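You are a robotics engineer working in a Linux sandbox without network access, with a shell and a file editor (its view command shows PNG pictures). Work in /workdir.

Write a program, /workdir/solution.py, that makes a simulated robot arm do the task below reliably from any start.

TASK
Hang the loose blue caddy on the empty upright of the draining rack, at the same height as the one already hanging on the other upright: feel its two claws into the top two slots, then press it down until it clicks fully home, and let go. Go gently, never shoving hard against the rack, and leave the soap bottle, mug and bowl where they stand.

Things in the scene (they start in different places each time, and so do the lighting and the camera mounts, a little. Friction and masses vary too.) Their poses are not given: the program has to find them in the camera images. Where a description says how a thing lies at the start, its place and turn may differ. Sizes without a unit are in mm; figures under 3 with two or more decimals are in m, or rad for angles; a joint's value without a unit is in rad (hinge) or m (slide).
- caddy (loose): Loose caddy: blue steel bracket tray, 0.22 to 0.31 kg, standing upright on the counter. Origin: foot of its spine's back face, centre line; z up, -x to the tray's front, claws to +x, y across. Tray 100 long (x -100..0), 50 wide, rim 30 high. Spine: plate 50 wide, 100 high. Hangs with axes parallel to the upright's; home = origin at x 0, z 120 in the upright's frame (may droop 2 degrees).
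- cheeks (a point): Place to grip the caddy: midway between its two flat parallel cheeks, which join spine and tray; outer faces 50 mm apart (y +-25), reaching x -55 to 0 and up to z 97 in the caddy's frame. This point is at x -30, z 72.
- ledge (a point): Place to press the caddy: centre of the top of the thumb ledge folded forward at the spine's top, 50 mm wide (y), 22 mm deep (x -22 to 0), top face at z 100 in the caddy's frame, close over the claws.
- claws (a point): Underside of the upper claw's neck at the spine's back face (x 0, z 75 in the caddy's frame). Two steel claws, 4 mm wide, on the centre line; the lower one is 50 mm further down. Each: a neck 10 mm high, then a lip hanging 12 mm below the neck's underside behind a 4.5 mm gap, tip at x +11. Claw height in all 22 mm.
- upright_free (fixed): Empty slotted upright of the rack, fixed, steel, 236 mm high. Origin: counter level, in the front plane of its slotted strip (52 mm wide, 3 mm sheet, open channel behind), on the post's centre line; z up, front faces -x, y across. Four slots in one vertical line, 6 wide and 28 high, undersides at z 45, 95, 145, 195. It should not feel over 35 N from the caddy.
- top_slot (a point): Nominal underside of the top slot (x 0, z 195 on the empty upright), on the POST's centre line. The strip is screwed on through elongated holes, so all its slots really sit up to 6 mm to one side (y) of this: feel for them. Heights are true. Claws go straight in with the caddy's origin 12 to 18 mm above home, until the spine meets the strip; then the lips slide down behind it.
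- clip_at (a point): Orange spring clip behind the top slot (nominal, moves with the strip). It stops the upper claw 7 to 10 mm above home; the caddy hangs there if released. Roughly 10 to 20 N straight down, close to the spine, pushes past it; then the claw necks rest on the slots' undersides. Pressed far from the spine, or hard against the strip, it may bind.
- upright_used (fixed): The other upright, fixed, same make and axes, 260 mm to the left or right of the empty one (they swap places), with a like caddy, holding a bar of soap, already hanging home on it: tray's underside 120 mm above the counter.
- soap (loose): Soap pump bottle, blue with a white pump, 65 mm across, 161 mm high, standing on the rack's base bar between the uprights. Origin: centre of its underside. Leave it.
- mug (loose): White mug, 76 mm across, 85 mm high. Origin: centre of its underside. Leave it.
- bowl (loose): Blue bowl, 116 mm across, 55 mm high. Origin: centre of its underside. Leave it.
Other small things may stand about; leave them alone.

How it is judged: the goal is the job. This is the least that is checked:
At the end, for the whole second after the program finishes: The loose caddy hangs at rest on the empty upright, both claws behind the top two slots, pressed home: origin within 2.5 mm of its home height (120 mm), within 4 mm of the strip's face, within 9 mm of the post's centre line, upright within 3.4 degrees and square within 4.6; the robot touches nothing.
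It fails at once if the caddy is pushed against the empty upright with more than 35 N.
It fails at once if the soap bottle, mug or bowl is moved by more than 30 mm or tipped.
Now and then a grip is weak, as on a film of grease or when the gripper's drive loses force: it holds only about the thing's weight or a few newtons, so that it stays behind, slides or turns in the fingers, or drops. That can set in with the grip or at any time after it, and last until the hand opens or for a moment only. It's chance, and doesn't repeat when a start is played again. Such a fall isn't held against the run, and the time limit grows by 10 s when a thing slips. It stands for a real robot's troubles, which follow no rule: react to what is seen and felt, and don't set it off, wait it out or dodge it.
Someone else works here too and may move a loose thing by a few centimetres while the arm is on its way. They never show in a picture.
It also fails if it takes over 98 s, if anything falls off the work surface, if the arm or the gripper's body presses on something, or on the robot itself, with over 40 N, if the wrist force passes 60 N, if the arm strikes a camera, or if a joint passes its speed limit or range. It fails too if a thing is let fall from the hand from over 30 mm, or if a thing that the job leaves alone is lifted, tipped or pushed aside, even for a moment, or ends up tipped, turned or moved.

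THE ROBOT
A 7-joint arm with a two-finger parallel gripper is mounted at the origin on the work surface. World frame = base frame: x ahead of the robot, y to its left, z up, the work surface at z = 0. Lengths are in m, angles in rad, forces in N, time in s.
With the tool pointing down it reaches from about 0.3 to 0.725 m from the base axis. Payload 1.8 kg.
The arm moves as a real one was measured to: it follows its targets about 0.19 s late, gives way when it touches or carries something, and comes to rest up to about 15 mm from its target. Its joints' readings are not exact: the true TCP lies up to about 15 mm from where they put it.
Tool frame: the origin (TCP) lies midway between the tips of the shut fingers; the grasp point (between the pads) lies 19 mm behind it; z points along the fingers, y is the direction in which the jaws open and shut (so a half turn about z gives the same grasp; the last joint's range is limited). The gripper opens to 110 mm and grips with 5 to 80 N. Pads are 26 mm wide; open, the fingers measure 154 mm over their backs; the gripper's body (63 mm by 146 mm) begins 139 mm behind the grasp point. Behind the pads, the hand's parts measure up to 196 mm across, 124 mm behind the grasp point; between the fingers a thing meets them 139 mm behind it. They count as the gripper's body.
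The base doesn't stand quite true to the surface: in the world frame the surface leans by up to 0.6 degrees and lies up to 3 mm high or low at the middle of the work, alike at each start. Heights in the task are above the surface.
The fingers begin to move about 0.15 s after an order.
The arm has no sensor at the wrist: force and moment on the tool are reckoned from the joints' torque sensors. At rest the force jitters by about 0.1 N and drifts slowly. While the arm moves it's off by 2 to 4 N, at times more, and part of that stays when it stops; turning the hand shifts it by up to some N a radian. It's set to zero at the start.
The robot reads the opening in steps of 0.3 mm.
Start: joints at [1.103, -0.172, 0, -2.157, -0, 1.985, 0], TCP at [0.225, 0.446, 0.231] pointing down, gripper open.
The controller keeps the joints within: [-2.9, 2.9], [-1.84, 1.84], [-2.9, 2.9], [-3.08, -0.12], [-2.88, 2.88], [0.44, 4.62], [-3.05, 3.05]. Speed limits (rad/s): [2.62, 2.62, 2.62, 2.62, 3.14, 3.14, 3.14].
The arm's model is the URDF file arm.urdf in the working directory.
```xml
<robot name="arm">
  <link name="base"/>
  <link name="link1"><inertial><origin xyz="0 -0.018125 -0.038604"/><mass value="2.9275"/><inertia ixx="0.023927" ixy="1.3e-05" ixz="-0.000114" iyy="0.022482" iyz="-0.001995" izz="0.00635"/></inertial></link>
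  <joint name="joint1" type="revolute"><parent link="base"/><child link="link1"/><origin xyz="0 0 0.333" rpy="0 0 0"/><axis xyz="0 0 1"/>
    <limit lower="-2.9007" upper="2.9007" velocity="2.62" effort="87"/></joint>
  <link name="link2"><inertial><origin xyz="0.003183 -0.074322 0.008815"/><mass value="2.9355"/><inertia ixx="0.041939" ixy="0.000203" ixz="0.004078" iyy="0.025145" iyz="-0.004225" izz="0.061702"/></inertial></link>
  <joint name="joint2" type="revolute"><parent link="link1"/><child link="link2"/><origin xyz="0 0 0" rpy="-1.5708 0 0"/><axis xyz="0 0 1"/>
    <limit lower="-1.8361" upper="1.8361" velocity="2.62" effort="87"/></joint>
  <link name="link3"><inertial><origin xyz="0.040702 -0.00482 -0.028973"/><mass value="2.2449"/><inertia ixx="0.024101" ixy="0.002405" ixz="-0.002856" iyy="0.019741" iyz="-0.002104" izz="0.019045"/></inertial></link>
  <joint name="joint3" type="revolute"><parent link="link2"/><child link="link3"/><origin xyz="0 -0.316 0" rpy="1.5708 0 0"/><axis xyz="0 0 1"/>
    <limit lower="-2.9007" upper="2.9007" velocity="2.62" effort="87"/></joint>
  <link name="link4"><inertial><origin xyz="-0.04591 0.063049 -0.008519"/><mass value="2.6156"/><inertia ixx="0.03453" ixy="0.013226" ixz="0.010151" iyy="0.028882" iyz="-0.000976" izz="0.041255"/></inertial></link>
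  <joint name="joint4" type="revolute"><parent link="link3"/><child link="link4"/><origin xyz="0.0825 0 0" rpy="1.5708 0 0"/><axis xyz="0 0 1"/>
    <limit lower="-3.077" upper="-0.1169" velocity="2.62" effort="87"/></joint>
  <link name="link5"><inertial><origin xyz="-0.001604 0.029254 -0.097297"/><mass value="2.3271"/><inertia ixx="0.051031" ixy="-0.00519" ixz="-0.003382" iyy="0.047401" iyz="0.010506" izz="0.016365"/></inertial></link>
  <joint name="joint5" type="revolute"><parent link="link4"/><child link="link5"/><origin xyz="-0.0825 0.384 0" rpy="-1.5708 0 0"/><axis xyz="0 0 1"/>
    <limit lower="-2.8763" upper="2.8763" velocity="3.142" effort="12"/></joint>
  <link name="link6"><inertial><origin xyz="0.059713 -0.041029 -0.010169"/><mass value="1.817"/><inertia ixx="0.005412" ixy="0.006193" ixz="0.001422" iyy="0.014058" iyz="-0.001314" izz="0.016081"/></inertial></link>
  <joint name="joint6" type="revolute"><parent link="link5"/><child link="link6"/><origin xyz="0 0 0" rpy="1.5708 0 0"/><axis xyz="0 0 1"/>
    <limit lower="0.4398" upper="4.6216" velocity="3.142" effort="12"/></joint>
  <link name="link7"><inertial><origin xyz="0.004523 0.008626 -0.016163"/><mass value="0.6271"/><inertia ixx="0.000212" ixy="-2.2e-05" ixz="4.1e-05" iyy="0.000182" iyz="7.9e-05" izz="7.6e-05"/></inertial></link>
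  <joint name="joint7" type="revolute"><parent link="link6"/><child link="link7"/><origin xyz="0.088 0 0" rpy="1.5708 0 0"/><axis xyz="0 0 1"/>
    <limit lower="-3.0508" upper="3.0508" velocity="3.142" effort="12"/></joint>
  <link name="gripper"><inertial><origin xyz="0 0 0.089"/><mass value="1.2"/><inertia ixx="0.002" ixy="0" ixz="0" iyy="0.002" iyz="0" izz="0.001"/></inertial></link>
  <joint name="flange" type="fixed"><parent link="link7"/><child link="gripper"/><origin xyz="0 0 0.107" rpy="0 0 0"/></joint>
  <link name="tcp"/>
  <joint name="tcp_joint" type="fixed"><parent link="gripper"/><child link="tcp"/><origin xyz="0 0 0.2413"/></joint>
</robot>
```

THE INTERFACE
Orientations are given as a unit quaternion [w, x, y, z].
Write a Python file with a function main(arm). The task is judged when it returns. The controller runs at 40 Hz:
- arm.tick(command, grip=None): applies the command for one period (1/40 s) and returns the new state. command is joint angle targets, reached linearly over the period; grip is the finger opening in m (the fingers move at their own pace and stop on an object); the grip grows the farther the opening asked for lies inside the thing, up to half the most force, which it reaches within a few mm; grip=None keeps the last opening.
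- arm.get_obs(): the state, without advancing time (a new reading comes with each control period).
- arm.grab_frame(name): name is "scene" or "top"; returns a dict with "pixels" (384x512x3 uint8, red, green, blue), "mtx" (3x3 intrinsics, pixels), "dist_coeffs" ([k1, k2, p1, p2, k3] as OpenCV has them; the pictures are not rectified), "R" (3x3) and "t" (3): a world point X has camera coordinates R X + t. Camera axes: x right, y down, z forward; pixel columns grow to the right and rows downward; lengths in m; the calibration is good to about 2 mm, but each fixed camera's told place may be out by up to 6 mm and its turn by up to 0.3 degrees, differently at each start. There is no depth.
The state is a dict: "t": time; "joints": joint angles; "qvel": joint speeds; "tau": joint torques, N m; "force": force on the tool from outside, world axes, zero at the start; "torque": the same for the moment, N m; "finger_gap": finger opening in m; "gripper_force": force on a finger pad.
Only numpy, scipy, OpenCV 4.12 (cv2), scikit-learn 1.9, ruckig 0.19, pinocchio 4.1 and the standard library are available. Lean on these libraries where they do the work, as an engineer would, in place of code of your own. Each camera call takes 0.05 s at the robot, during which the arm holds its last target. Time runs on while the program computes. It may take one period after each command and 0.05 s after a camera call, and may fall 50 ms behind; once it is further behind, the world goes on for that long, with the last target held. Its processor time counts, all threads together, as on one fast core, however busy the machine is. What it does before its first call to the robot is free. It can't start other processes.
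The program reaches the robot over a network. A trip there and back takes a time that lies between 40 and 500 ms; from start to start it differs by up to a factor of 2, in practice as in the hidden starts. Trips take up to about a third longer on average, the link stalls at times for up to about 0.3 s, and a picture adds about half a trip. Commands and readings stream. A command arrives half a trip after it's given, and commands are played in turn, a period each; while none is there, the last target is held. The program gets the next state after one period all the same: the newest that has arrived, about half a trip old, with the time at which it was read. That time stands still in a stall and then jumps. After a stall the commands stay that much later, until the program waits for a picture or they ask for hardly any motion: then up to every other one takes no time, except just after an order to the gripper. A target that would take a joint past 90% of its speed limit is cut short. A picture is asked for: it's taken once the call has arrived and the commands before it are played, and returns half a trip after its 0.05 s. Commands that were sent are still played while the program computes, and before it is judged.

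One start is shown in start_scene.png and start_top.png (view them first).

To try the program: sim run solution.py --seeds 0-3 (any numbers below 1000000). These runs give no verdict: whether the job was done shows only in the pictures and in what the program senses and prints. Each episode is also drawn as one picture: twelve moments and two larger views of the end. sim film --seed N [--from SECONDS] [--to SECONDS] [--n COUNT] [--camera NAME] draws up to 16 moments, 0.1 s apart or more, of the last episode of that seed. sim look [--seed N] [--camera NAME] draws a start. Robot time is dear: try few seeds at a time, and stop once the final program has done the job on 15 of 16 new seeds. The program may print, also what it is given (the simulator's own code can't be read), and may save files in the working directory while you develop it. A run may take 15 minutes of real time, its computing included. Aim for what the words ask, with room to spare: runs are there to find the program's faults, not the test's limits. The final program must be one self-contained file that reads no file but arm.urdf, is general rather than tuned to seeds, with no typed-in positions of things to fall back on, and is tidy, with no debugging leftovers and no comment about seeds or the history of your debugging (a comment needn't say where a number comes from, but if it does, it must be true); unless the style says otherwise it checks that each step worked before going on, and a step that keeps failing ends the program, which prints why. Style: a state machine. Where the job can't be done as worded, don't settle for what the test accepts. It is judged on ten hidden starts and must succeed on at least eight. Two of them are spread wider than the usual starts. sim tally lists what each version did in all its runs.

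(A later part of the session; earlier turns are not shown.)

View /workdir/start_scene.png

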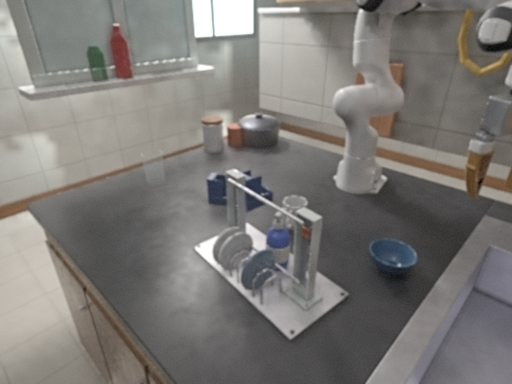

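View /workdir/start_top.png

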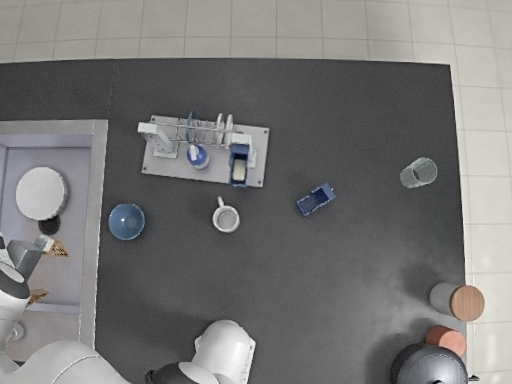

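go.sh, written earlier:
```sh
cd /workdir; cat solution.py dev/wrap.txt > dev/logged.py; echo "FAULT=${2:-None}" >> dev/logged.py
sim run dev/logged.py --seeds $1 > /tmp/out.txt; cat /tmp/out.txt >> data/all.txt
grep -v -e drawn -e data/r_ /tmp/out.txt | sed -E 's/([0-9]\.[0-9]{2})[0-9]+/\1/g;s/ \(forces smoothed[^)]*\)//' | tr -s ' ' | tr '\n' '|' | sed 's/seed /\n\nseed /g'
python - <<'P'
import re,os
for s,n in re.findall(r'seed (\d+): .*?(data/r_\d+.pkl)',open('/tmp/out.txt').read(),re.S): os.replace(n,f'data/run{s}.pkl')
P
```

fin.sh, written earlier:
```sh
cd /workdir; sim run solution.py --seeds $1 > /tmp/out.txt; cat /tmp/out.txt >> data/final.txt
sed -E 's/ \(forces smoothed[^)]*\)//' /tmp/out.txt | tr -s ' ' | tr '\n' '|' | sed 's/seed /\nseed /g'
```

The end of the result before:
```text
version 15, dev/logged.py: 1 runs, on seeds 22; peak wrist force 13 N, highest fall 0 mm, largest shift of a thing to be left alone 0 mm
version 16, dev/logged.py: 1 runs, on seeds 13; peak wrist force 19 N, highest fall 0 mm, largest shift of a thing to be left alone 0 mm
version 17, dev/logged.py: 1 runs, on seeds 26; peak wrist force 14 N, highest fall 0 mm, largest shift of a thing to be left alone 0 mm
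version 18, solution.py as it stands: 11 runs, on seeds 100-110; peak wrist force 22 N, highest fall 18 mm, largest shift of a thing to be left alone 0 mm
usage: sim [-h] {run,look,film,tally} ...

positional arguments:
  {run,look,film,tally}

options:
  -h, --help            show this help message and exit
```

```bash
cd /workdir && cp dev/wrap.txt dev/wrap_full.txt && python - <<'E'
w=open('dev/wrap.txt').read()
w=w.replace("        g=s.fault(g);st=","        if STOP and s.job.state in STOP: raise Failure('dev stop')\n        g=s.fault(g);st=").replace("class _Spy:","STOP=('recover',)\nclass _Spy:")
open('dev/wrap.txt','w').write(w)
E
bash dev/go.sh 110; python dev/pl.py 110; python dev/pics.py 110
```

View /tmp/a.png

```text


seed 110: ran (38.24 s, 0.62 s of it while the program computed)| peaks: {'wrist_N': 14.36, 'joint_speed': 0.39}| printed:| 0.0 s survey| 0.5 s look| 7.0 s grasp| 12.6 s carry| 16.8 s sight| 18.9 s touch| 23.8 s search| 29.7 s insert| 29.8 s seat| 31.7 s press| 34.9 s release| 36.4 s verify| 36.8 s the caddy hangs home|1 run|
```

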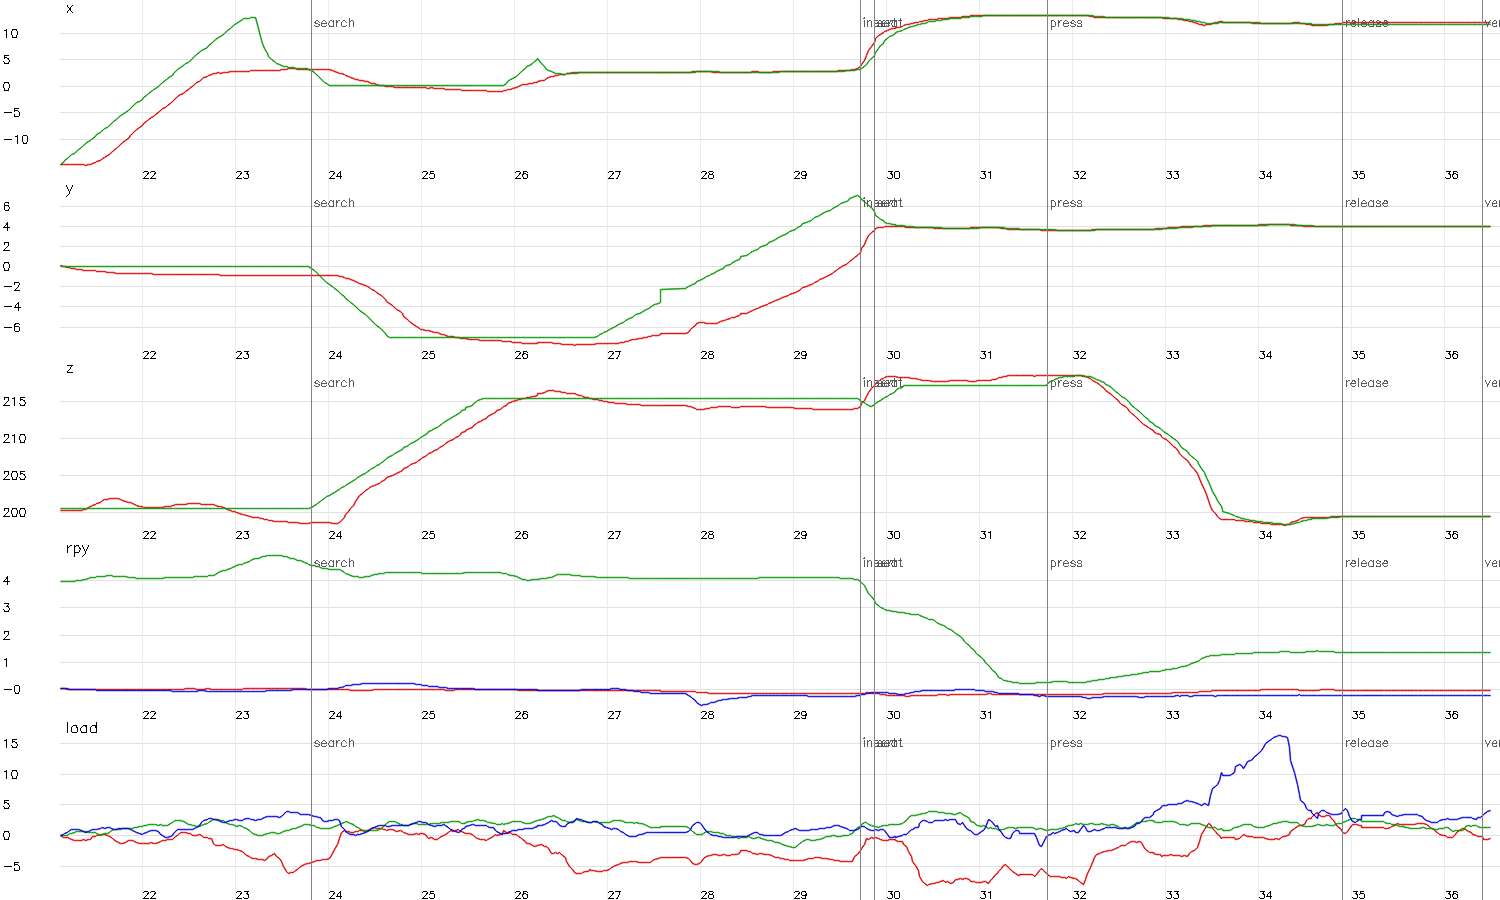

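```bash
cd /workdir && grep -E "^seed [0-9]+: ran|SEATED|PRESSED|HANG" data/all.txt | tail -75 | sed -E 's/([0-9]\.[0-9])[0-9]+/\1/g' | tr -s ' ' | tr '\n' ' ' | sed 's/seed/\nseed/g; s/: ran ([^)]*)//g'; python - <<'E'
import pickle,glob,numpy as np
print()
for f in sorted(glob.glob('data/run*.pkl')):
    L=[l for l in pickle.load(open(f,'rb'))['log'] if l['tag']=='press' and l.get('feel') is not None]
    if not L: continue
    F=np.array([l['feel'] for l in L]);z=F[:,0,2]*1e3;fz=F[:,3,2];k=np.argmax(z<z.min()+2.5)
    print(f[8:-4],'travel %.1f'%(z[0]-z.min()),'load before home %.1f'%fz[:max(k,1)].max(),'max %.1f'%fz.max(),end=' | ')
E
```

```text
 SEATED [ 19.2 0.9 218.7 -23.5 7.1 -1.6] 10.7  PRESSED [ 16.9 1. 199.9 -27.2 25.1 1.2] -4.7 16.6 [-1.4 -1.1 13.1]  HANG [-0. 2.7 0.7 -1. ] [ 0.7 1.4 2.7 17.3] 0.2 
seed 13  SEATED [ 17.2 3.3 221.1 0.9 5.5 3.8] 10.1  PRESSED [ 15.3 3.4 201.8 -2.2 23.5 4.6] -3.4 14.8 [-1.8 0.6 13.2]  HANG [-0. 1.7 -1.1 -2.2] [ 0.7 1.7 2.2 13.8] 0.0 
seed 14  SEATED [ 14.9 4.2 219.8 -9.4 8.6 -0. ] 10.7  PRESSED [ 13.2 4.5 199.7 -7.4 28.9 -0.9] -2.8 15.7 [-0.2 0.8 10.9]  HANG [-0.1 2.6 -2.6 0.9] [ 0.7 1.8 2.2 14.8] 0.1 
seed 15  SEATED [ 13.3 5.2 218.2 -3.3 5.1 2.6] 10.2  PRESSED [ 11.4 5.5 198.1 -2.2 24.8 5.5] -4.0 16.6 [-3.8 -0.9 17.4]  HANG [-0.1 1.8 -3. -2.5] [ 0.7 2.4 2.2 14.6] 0.0 
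seed 16  SEATED [ 16.8 5.7 220.9 -20.9 6.2 -4.5] 10.7  PRESSED [ 15.1 5.6 201.2 -24.8 24.8 -6.5] -3.7 16.3 [-1.1 0.4 11.9]  HANG [-0. 0.6 -1.1 -5.8] [ 0.7 1.5 2.2 13.8] 0.0 
seed 17  SEATED [ 11.5 6.8 218.4 -4. 3.9 -4. ] 10.2  PRESSED [ 10.2 7. 198.9 -0.9 20.8 -3.9] -2.1 15.7 [ 2. -0.3 13.6]  HANG [-0.2 3.6 0.6 -1. ] [ 0.7 2.3 2.1 14.3] 0.1 
seed 14  HANG [ 0.2 -1.3 -8.7 -18.6] [ 0.6 0.8 1.6 12.2] 1.2 
seed 17  SEATED [ 11.9 6.1 217.3 -4.2 5.4 -5. ] 10.1  PRESSED [ 8.5 6.5 191.3 -1.9 32.3 -4.2] -9.4 18.4 [ 4.8 -0.9 11. ]  HANG [-0.1 1.6 2.5 2.9] [ 0.7 3. 2.9 16. ] 0.1  HANG [-0.2 4.1 6.5 0.2] [ 0.7 2.3 2.1 14.1] 0.0  PRESSED [ 8.1 -7.3 203.7 -0.4 8.9 -5. ] -0.4 20.2 [ 1.8 -3.5 13.5]  HANG [-0.2 4.3 0.2 0.6] [ 0.7 2.3 2.1 14.6] 0.1 
seed 13  SEATED [ 31.4 2.3 225.5 4.5 4.2 3.3] 18.2 
seed 15  SEATED [ 13.2 6.5 216.5 -30.7 6.2 3.5] 10.7  PRESSED [ 11.5 6.6 196.5 -33.3 25.9 7.2] -5.2 15.6 [-1.3 0.8 11.3]  HANG [-0. 1. -2.4 -4.1] [ 0.7 2.3 2.1 14.4] 0.0 
seed 18  SEATED [ 10.6 4.2 217.1 -3.7 3.9 -4.7] 10.7  PRESSED [ 9. 4. 198.6 -5. 19.8 -5.5] -1.4 15.4 [-1.1 0.3 11.9]  HANG [-0. 0.2 -2.4 -7.7] [ 0.7 2.4 2.3 14.3] 0.0 
seed 19  SEATED [ 15.7 6.1 220.5 -0.9 6.2 0.7] 10.5  PRESSED [ 13.7 6.2 201. -3.3 24.9 3.3] -2.6 14.2 [-2.3 -0.3 11.7]  HANG [-0.1 2.6 1. -3.4] [ 0.7 2.1 2.1 13.8] 0.0 
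seed 20  SEATED [ 15. -1.4 219.5 -5. 2.6 -3.5] 9.9  PRESSED [ 13.5 -0.7 199.9 -2.6 19.3 -8. ] -2.8 16.3 [-0. -1. 11.3]  HANG [-0.1 2.8 1. -3. ] [ 0.7 2.1 2.1 14.7] 0.1 
seed 21  SEATED [ 11.9 -3. 217. -1.3 8.3 -1.4] 10.5  PRESSED [ 9.9 -2.4 196.7 1.3 28.8 1.2] -4.3 14.8 [-0.7 0.5 12. ]  HANG [-0.1 3.4 -0.1 0.5] [ 0.7 2.5 2.2 14.9] 0.0 
seed 22  SEATED [ 0.3 -1.5 210.8 -7. 13.2 0.2] 6.1  SEATED [ 16.3 4.8 222.8 -36.9 5.5 0.4] 8.7  PRESSED [ 15.3 5.7 203.1 -31.7 24.1 2. ] -1.1 17.4 [ 0. -0.9 14.5]  HANG [-0.1 3.2 1.6 -2.2] [ 0.7 1.9 2.1 14.4] 0.1 
seed 23  SEATED [ 20.8 5.6 222.2 -12.1 9.9 -0.9] 10.7  PRESSED [ 18.9 5.5 202.7 -16.4 28.3 -0.9] -4.0 14.7 [ 1. -0.3 12.5]  HANG [-0. 3.8 2.2 -3.1] [ 0.7 1.5 1.8 16.7] 0.1 
seed 24  SEATED [ 17.1 -2.4 220.9 5.8 5.4 -4.1] 9.8  PRESSED [ 15.5 -2.5 201.3 5.3 23. -0.7] -2.9 15.1 [-2.5 -1. 12.4]  HANG [-0. 2.8 0.3 -2.7] [ 0.7 1.5 2.3 14.7] 0.1 
seed 25  SEATED [ 19.2 6.9 222.3 -12.4 4. -5.3] 10.7  PRESSED [ 17.3 6.7 203.6 -14.7 23.5 -3.9] -1.7 15.7 [-1.1 0.3 11.6]  HANG [-0. 2.6 -0.6 -1. ] [ 0.7 1.6 2.1 14.2] 0.0 
seed 22 
seed 13 
seed 26 
seed 110 
0 travel 9.6 load before home 7.0 max 15.7 | 1 travel 19.3 load before home 4.1 max 14.3 | 10 travel 19.3 load before home 3.9 max 15.7 | 11 travel 19.5 load before home 3.3 max 12.7 | 110 travel 20.2 load before home 6.5 max 16.3 | 12 travel 19.3 load before home 8.7 max 17.9 | 13 travel 10.6 load before home 10.3 max 17.2 | 15 travel 20.1 load before home 3.3 max 12.9 | 16 travel 20.1 load before home 5.1 max 16.0 | 17 travel 35.8 load before home 11.4 max 16.0 | 18 travel 18.8 load before home 7.1 max 16.4 | 19 travel 19.7 load before home 4.1 max 12.8 | 2 travel 19.2 load before home 12.6 max 18.9 | 20 travel 19.9 load before home 3.9 max 13.2 | 21 travel 20.4 load before home 4.1 max 13.0 | 22 travel 19.6 load before home 4.6 max 15.3 | 23 travel 19.7 load before home 3.6 max 13.6 | 24 travel 19.8 load before home 4.5 max 13.4 | 25 travel 19.0 load before home 3.7 max 15.3 | 26 travel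 18.5 load before home 4.3 max 15.8 | 3 travel 20.6 load before home 8.4 max 14.8 | 4 travel 19.3 load before home 2.0 max 13.6 | 5 travel 8.3 load before home 4.4 max 13.2 | 6 travel 19.8 load before home 3.5 max 14.1 | 7 travel 19.8 load before home 6.0 max 15.9 | 8 travel 19.7 load before home 4.3 max 13.1 | 9 travel 15.6 load before home 3.2 max 11.5 |
```

```bash
cd /workdir && python - <<'E'
exec(open('dev/ed.py').read())
between('''    def holds_when_tugged(self):''','''    def judge(self''','''    def holds_when_tugged(self):
        """Whether the lips hold the caddy when it is unloaded and pulled harder than friction could resist."""
        feel, x = self.feel, self.feel.now[0]
        for t in clock(2):
            feel.step(ALL_FREE, [-6 if 0.3 < t < 1.5 else 0, 0, -1.5])
            if feel.now[0] < x - 4 * MM:
                return False
        return True

''')
between('''    def press(self):''','''    def release(self):''','''    def press(self):
        """Slide the lips down behind the strip, press past the clip, and tug to feel that they hold."""
        feel = self.feel
        for t in clock(5):
            ramp, above = 3 + 6 * t, feel.now[2] - self.home_z
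            forward = np.interp(above, [5 * MM, 8 * MM], [1, 4])
            rock = 30 * MM * np.sin(2 * np.pi * t / 1.5) if t > 1.5 and above > 6 * MM else 0
            feel.step(ALL_FREE, [forward, 0, -min(ramp, MOST_PRESS)], SPINE_MIDDLE + [0, 0, rock])
            enough = LEAST_PRESS if above < 0 else MOST_PRESS + 4       # in doubt, dwell at the full force
            home = above < 4 * MM and ramp > enough and feel.moved(0.3)[2] > -0.4 * MM
            slid = above < -9 * MM
            if home or slid:
                break
        self.pressed = False
        if slid or self.bad_grip:
            self.slipped()
            self.robot.relax()
            seen = self.hanging_height(self.view("scene"))
            if seen and -5 * MM < seen[0] < 10 * MM:
                return self.divert("release", "the fingers slid, but the caddy hangs on the upright")
            return self.divert("back_out", "the fingers slid")
        if not home:
            return self.divert("back_out", "the caddy would not go down")
        if not self.holds_when_tugged():
            return self.divert("back_out", "the claws are not hooked")
        self.pressed = True
        return "release"

''')
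rep('''        clear = shifted(robot.tool, self.upright.rotation @ [-0.03, 0, 0])
        robot.move(clear, self.holding(self.show_poses[0]), speed=0.2)
''','''        if not robot.move(shifted(robot.tool, self.upright.rotation @ [-0.03, 0, 0]), speed=0.1, stop_force=12):
            return self.divert("release", "the claws are hooked after all")
        robot.move(self.holding(self.show_poses[0]), speed=0.2)
''')
save()
w=open('dev/wrap_full.txt').read()+'''
_seat=Job.seat;_n=[0]
def seat(self):
    _n[0]+=1
    if _n[0]>1: return _seat(self)
    f=self.feel;x=self.strip_x+7*MM;z=f.now[2]+2*MM
    for t in clock(2.5): f.step([x,FREE,z,FREE,0,0])
    for t in clock(3.5): f.step([x,FREE,FREE,FREE,0,0],[0,0,-min(3+8*t,20)])
    print('HALF depth',(f.now[0]-self.strip_x)/MM,'above',(f.now[2]-self.home_z)/MM)
    print('TUG',self.holds_when_tugged(),(f.now[0]-self.strip_x)/MM)
    return 'back_out'
Job.seat=seat
'''
open('dev/wrap.txt','w').write(w)
E
bash dev/go.sh 110; cp dev/wrap_full.txt dev/wrap.txt; python dev/pl.py 110
```

View /tmp/a.png

```text


seed 110: ran (62.2 s, 1.06 s of it while the program computed)| peaks: {'wrist_N': 21.11, 'joint_speed': 0.39}| printed:| 0.0 s survey| 0.5 s look| 7.3 s grasp| 12.9 s carry| 17.2 s sight| 19.4 s touch| 24.3 s search| 30.2 s insert| 30.3 s seat| HALF depth 2.03 above 7.15| TUG False -2.18| 37.0 s back_out| 39.5 s sight| 41.5 s touch| 46.1 s search| 53.1 s insert| 53.3 s seat| 55.0 s press| 59.0 s release| 60.5 s verify| 60.8 s the caddy hangs home|1 run|
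```

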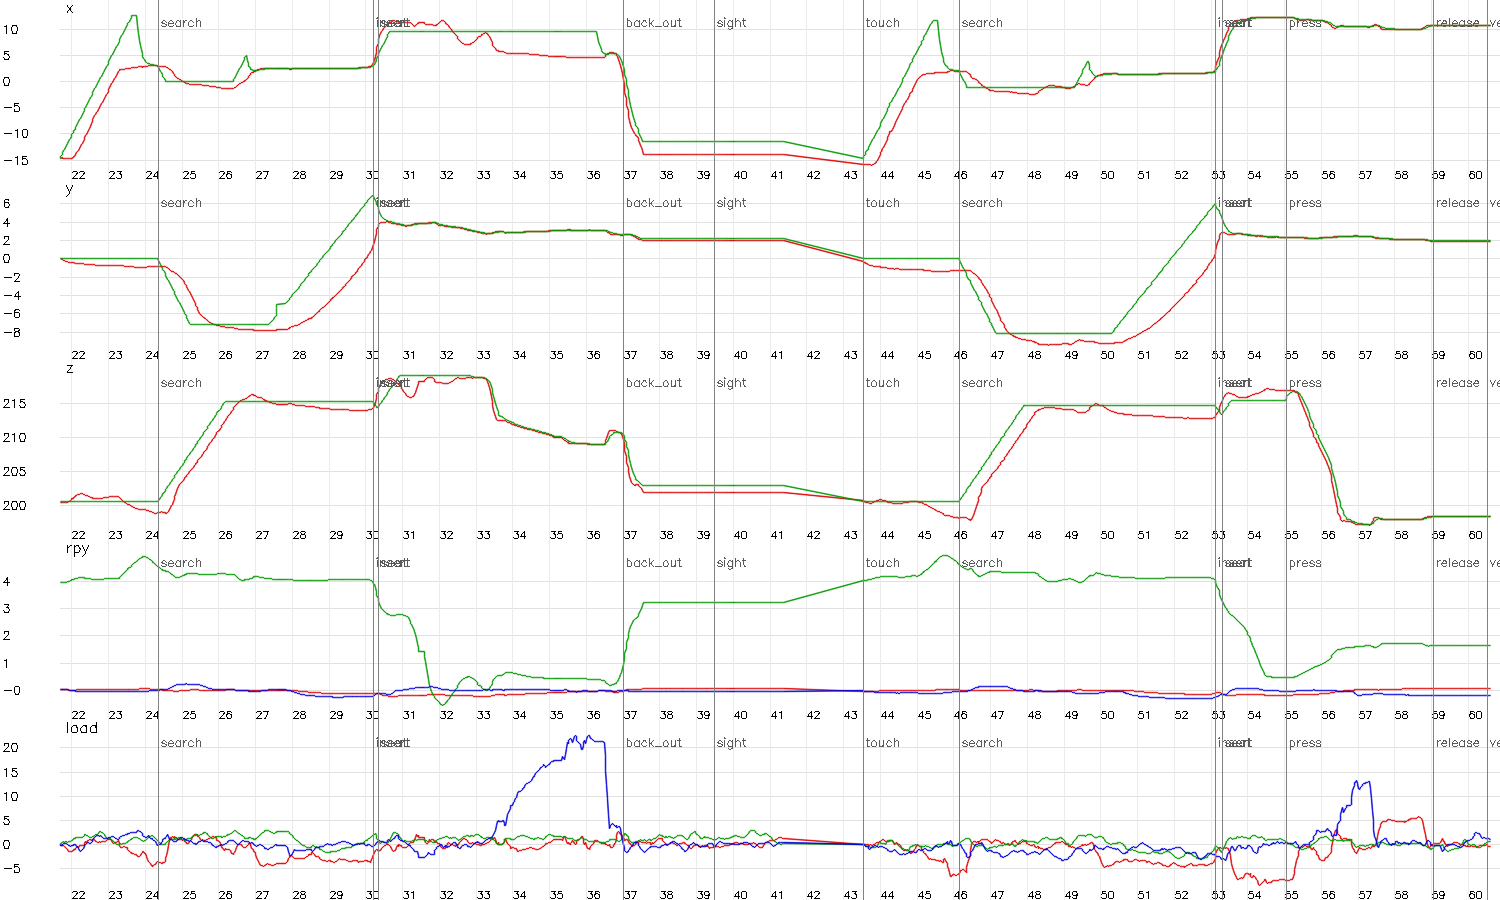

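```bash
cd /workdir && awk 'length>120' solution.py; bash dev/fin.sh 200-207 | grep -v drawn
```

```text

seed 200: ran (38.92 s, 0.86 s of it while the program computed)| peaks: {'wrist_N': 13.57, 'joint_speed': 0.44}| printed:| 0.0 s survey| 0.5 s look| 6.5 s grasp| 12.1 s carry| 16.3 s sight| 18.5 s touch| 22.9 s search| 29.9 s insert| 30.0 s seat| 31.8 s press| 35.9 s release| 37.3 s verify| 37.6 s the caddy hangs home|
seed 201: ran (38.22 s, 0.93 s of it while the program computed)| peaks: {'wrist_N': 16.58, 'joint_speed': 0.51}| printed:| 0.0 s survey| 0.6 s look| 7.0 s grasp| 13.0 s carry| 17.1 s sight| 19.4 s touch| 24.4 s search| 28.5 s insert| 28.9 s seat| 30.6 s press| 35.1 s release| 36.6 s verify| 36.8 s the caddy hangs home|
seed 202: ran (41.57 s, 1.34 s of it while the program computed)| peaks: {'wrist_N': 12.94, 'joint_speed': 0.47}| printed:| 0.0 s survey| 0.7 s look| 7.1 s grasp| 13.3 s carry| 18.8 s sight| 21.2 s touch| 26.3 s search| 32.5 s insert| 32.6 s seat| 34.4 s press| 38.4 s release| 39.9 s verify| 40.2 s the caddy hangs home|
seed 203: ran (39.13 s, 0.81 s of it while the program computed)| peaks: {'wrist_N': 15.11, 'joint_speed': 0.36}; upsets: ['caddy was moved 23 mm at 5.7 s']| printed:| 0.0 s survey| 0.5 s look| 7.0 s grasp| 12.1 s carry| 15.9 s sight| 18.1 s touch| 23.0 s search| 29.7 s insert| 30.0 s seat| 31.8 s press| 36.0 s release| 37.5 s verify| 37.8 s the caddy hangs home|
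seed 204: ran (37.18 s, 1.08 s of it while the program computed)| peaks: {'wrist_N': 12.62, 'joint_speed': 0.5}| printed:| 0.0 s survey| 0.5 s look| 6.8 s grasp| 12.8 s carry| 16.7 s sight| 18.9 s touch| 23.2 s search| 28.4 s insert| 28.6 s seat| 30.3 s press| 34.1 s release| 35.6 s verify| 35.8 s the caddy hangs home|
seed 205: ran (38.93 s, 1.0 s of it while the program computed)| peaks: {'wrist_N': 13.29, 'joint_speed': 0.41}; upsets: ['caddy was moved 21 mm at 5.9 s']| printed:| 0.0 s survey| 0.6 s look| 6.8 s grasp| 12.6 s carry| 16.6 s sight| 18.6 s touch| 23.1 s search| 29.8 s insert| 30.0 s seat| 31.7 s press| 35.7 s release| 37.1 s verify| 37.6 s the caddy hangs home|
seed 206: ran (40.37 s, 1.52 s of it while the program computed)| peaks: {'wrist_N': 12.17, 'joint_speed': 0.38}; upsets: ['caddy was moved 22 mm at 6.5 s']| printed:| 0.0 s survey| 0.5 s look| 7.2 s grasp| 12.8 s carry| 18.5 s sight| 21.4 s touch| 26.8 s search| 31.6 s insert| 31.7 s seat| 33.5 s press| 37.3 s release| 38.8 s verify| 39.0 s the caddy hangs home|
seed 207: ran (45.48 s, 1.12 s of it while the program computed)| peaks: {'wrist_N': 16.02, 'joint_speed': 0.46}; upsets: ['caddy was moved 16 mm at 5.1 s']| printed:| 0.0 s survey| 0.5 s look| 6.9 s grasp| 11.8 s carry| 17.5 s sight| 19.9 s touch| 25.1 s search| 31.7 s insert| 32.7 s seat| 34.4 s press| 38.8 s release| 40.2 s verify| the caddy is not to be seen on the upright| 40.5 s recover| 44.1 s the caddy hangs home|
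```

```bash
cd /workdir && bash dev/fin.sh 208-215 | grep -v drawn
```

```text

seed 208: ran (40.59 s, 0.92 s of it while the program computed)| peaks: {'wrist_N': 14.62, 'joint_speed': 0.52}| printed:| 0.0 s survey| 0.5 s look| 7.1 s grasp| 12.2 s carry| 17.4 s sight| 19.6 s touch| 24.7 s search| 30.4 s insert| 31.6 s seat| 33.3 s press| 37.5 s release| 39.0 s verify| 39.3 s the caddy hangs home|
seed 209: ran (42.69 s, 0.92 s of it while the program computed)| peaks: {'wrist_N': 13.27, 'joint_speed': 0.35}| printed:| 0.0 s survey| 0.5 s look| 7.3 s grasp| 13.4 s carry| 20.3 s sight| 22.7 s touch| 28.1 s search| 33.7 s insert| 33.9 s seat| 35.6 s press| 39.6 s release| 41.1 s verify| 41.4 s the caddy hangs home|
seed 210: ran (45.13 s, 0.91 s of it while the program computed)| peaks: {'wrist_N': 14.25, 'joint_speed': 0.4}; upsets: ['caddy was moved 23 mm at 6.6 s']| printed:| 0.0 s survey| 0.6 s look| 7.6 s grasp| the grip feels weak| 15.5 s carry| 21.4 s sight| 24.0 s touch| 28.9 s search| 35.9 s insert| 36.1 s seat| 37.8 s press| 41.9 s release| 43.5 s verify| 43.8 s the caddy hangs home|
seed 211: ran (52.98 s, 1.19 s of it while the program computed)| peaks: {'wrist_N': 14.06, 'joint_speed': 0.38}; upsets: ['caddy was moved 22 mm at 5.2 s']| printed:| 0.0 s survey| 0.5 s look| 6.6 s grasp| the grip feels weak| 13.8 s carry| the grip has gone weak| 14.2 s put_down| 17.9 s look| 19.9 s grasp| 25.0 s carry| 28.4 s sight| 30.5 s touch| 36.0 s search| 42.7 s insert| 43.8 s seat| 45.5 s press| 49.6 s release| 51.2 s verify| 51.6 s the caddy hangs home|
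seed 212: ran (40.41 s, 0.78 s of it while the program computed)| peaks: {'wrist_N': 15.04, 'joint_speed': 0.54}| printed:| 0.0 s survey| 0.6 s look| 7.4 s grasp| 12.5 s carry| 17.6 s sight| 20.1 s touch| 25.3 s search| 30.8 s insert| 31.2 s seat| 33.0 s press| 37.2 s release| 38.7 s verify| 39.1 s the caddy hangs home|
seed 213: ran (37.48 s, 1.05 s of it while the program computed)| peaks: {'wrist_N': 14.39, 'joint_speed': 0.36}| printed:| 0.0 s survey| 0.8 s look| 7.2 s grasp| 12.2 s carry| 15.8 s sight| 17.9 s touch| 22.7 s search| 28.4 s insert| 28.6 s seat| 30.3 s press| 34.5 s release| 35.9 s verify| 36.1 s the caddy hangs home|
seed 214: ran (42.06 s, 0.97 s of it while the program computed)| peaks: {'wrist_N': 13.18, 'joint_speed': 0.56}; upsets: ['caddy was moved 24 mm at 5.3 s']| printed:| 0.0 s survey| 0.5 s look| 7.2 s grasp| 12.2 s carry| 17.9 s sight| 20.3 s touch| 25.5 s search| 32.3 s insert| 33.4 s seat| 35.1 s press| 39.0 s release| 40.5 s verify| 40.7 s the caddy hangs home|
seed 215: ran (40.13 s, 0.99 s of it while the program computed)| peaks: {'wrist_N': 14.04, 'joint_speed': 0.52}; upsets: ['caddy was moved 25 mm at 6.1 s']| printed:| 0.0 s survey| 0.7 s look| 7.4 s grasp| 14.3 s carry| 17.6 s sight| 20.3 s touch| 25.0 s search| 30.8 s insert| 31.0 s seat| 32.8 s press| 37.0 s release| 38.4 s verify| 38.8 s the caddy hangs home|
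```

```bash
cd /workdir && python - <<'E'
import cv2,glob,os,numpy as np
T=[]
for s in range(200,216):
    f=max(glob.glob(f'pics/film_*_{s}.png'),key=os.path.getmtime);im=cv2.imread(f)[675:,600:][150:430,150:510]
    im=cv2.resize(im,(480,373),interpolation=cv2.INTER_CUBIC);cv2.putText(im,str(s),(5,22),0,.7,(0,255,255),2);T.append(im)
cv2.imwrite('/tmp/e.png',np.vstack([np.hstack(T[k:k+4]) for k in range(0,16,4)]))
E
sim tally | tail -5; grep -n "open(\|import\|seed" solution.py; wc -l solution.py
```

View /tmp/e.png

```text
version 17, dev/logged.py: 1 runs, on seeds 26; peak wrist force 14 N, highest fall 0 mm, largest shift of a thing to be left alone 0 mm
version 18, solution.py: 11 runs, on seeds 100-110; peak wrist force 22 N, highest fall 18 mm, largest shift of a thing to be left alone 0 mm
version 19, dev/logged.py: 1 runs, on seeds 110; peak wrist force 14 N, highest fall 0 mm, largest shift of a thing to be left alone 0 mm
version 20, dev/logged.py: 1 runs, on seeds 110; peak wrist force 21 N, highest fall 0 mm, largest shift of a thing to be left alone 0 mm
version 21, solution.py as it stands: 16 runs, on seeds 200-215; peak wrist force 17 N, highest fall 0 mm, largest shift of a thing to be left alone 0 mm
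8:import itertools
9:from collections import Counter, deque, namedtuple
11:import cv2
12:import numpy as np
13:import pinocchio as pin
14:from scipy.interpolate import BSpline
15:from scipy.ndimage import map_coordinates
16:from scipy.optimize import least_squares
372:        seed = joints.copy()
373:        seed[0] = np.arctan2(tool.translation[1], tool.translation[0])
374:        seed[6] = seed[0] - np.arctan2(tool.rotation[1, 0], tool.rotation[0, 0])
375:        joints = self.ik(tool, seed)
1123 solution.py
```

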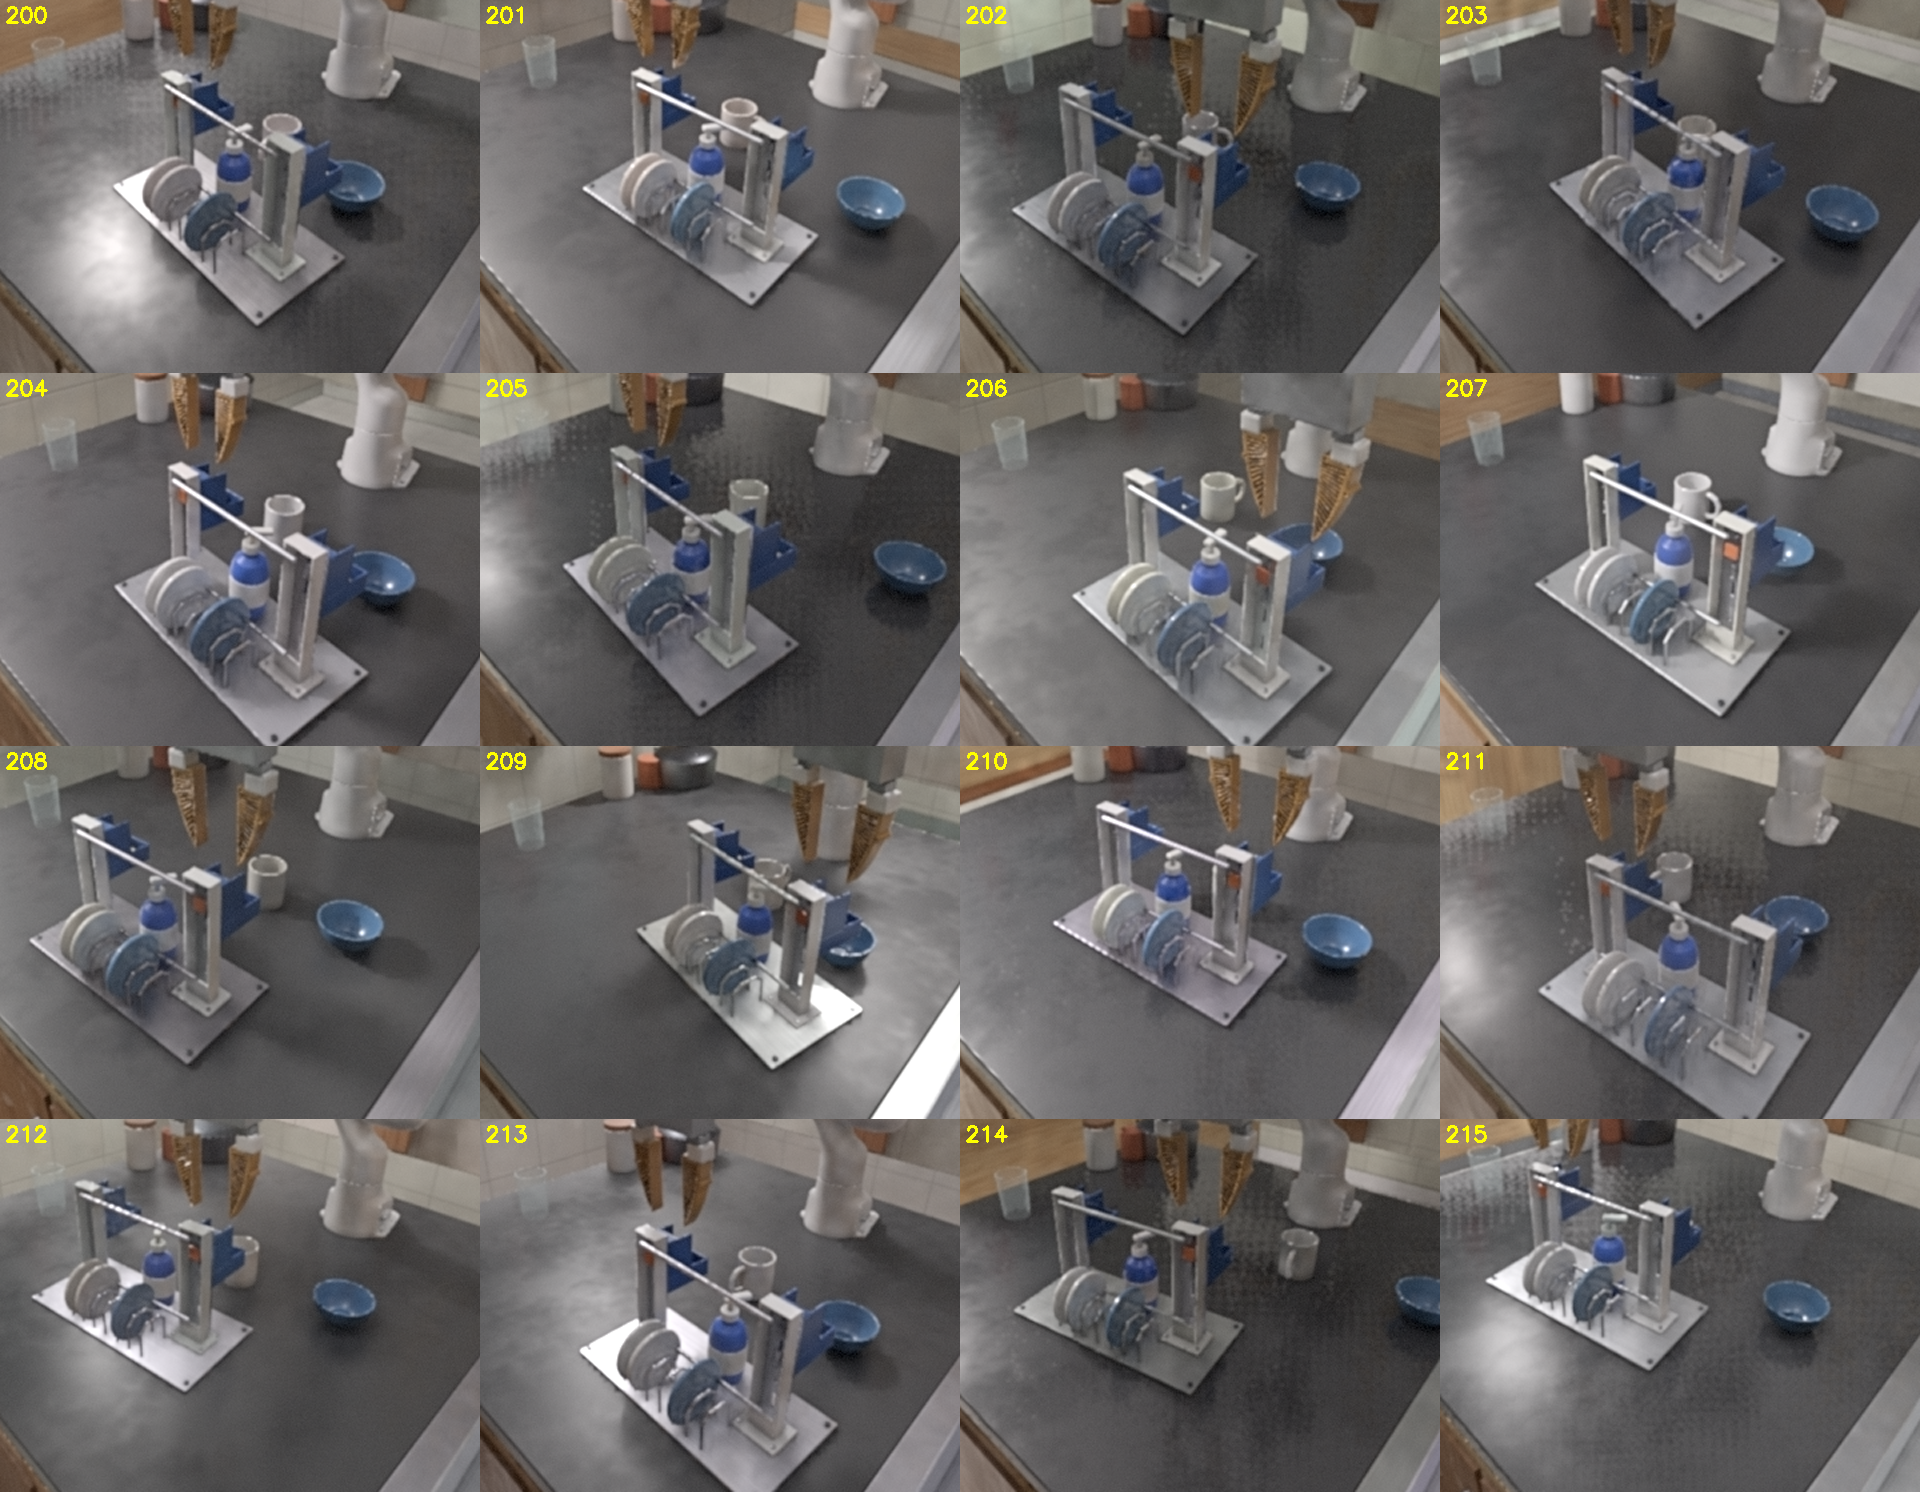

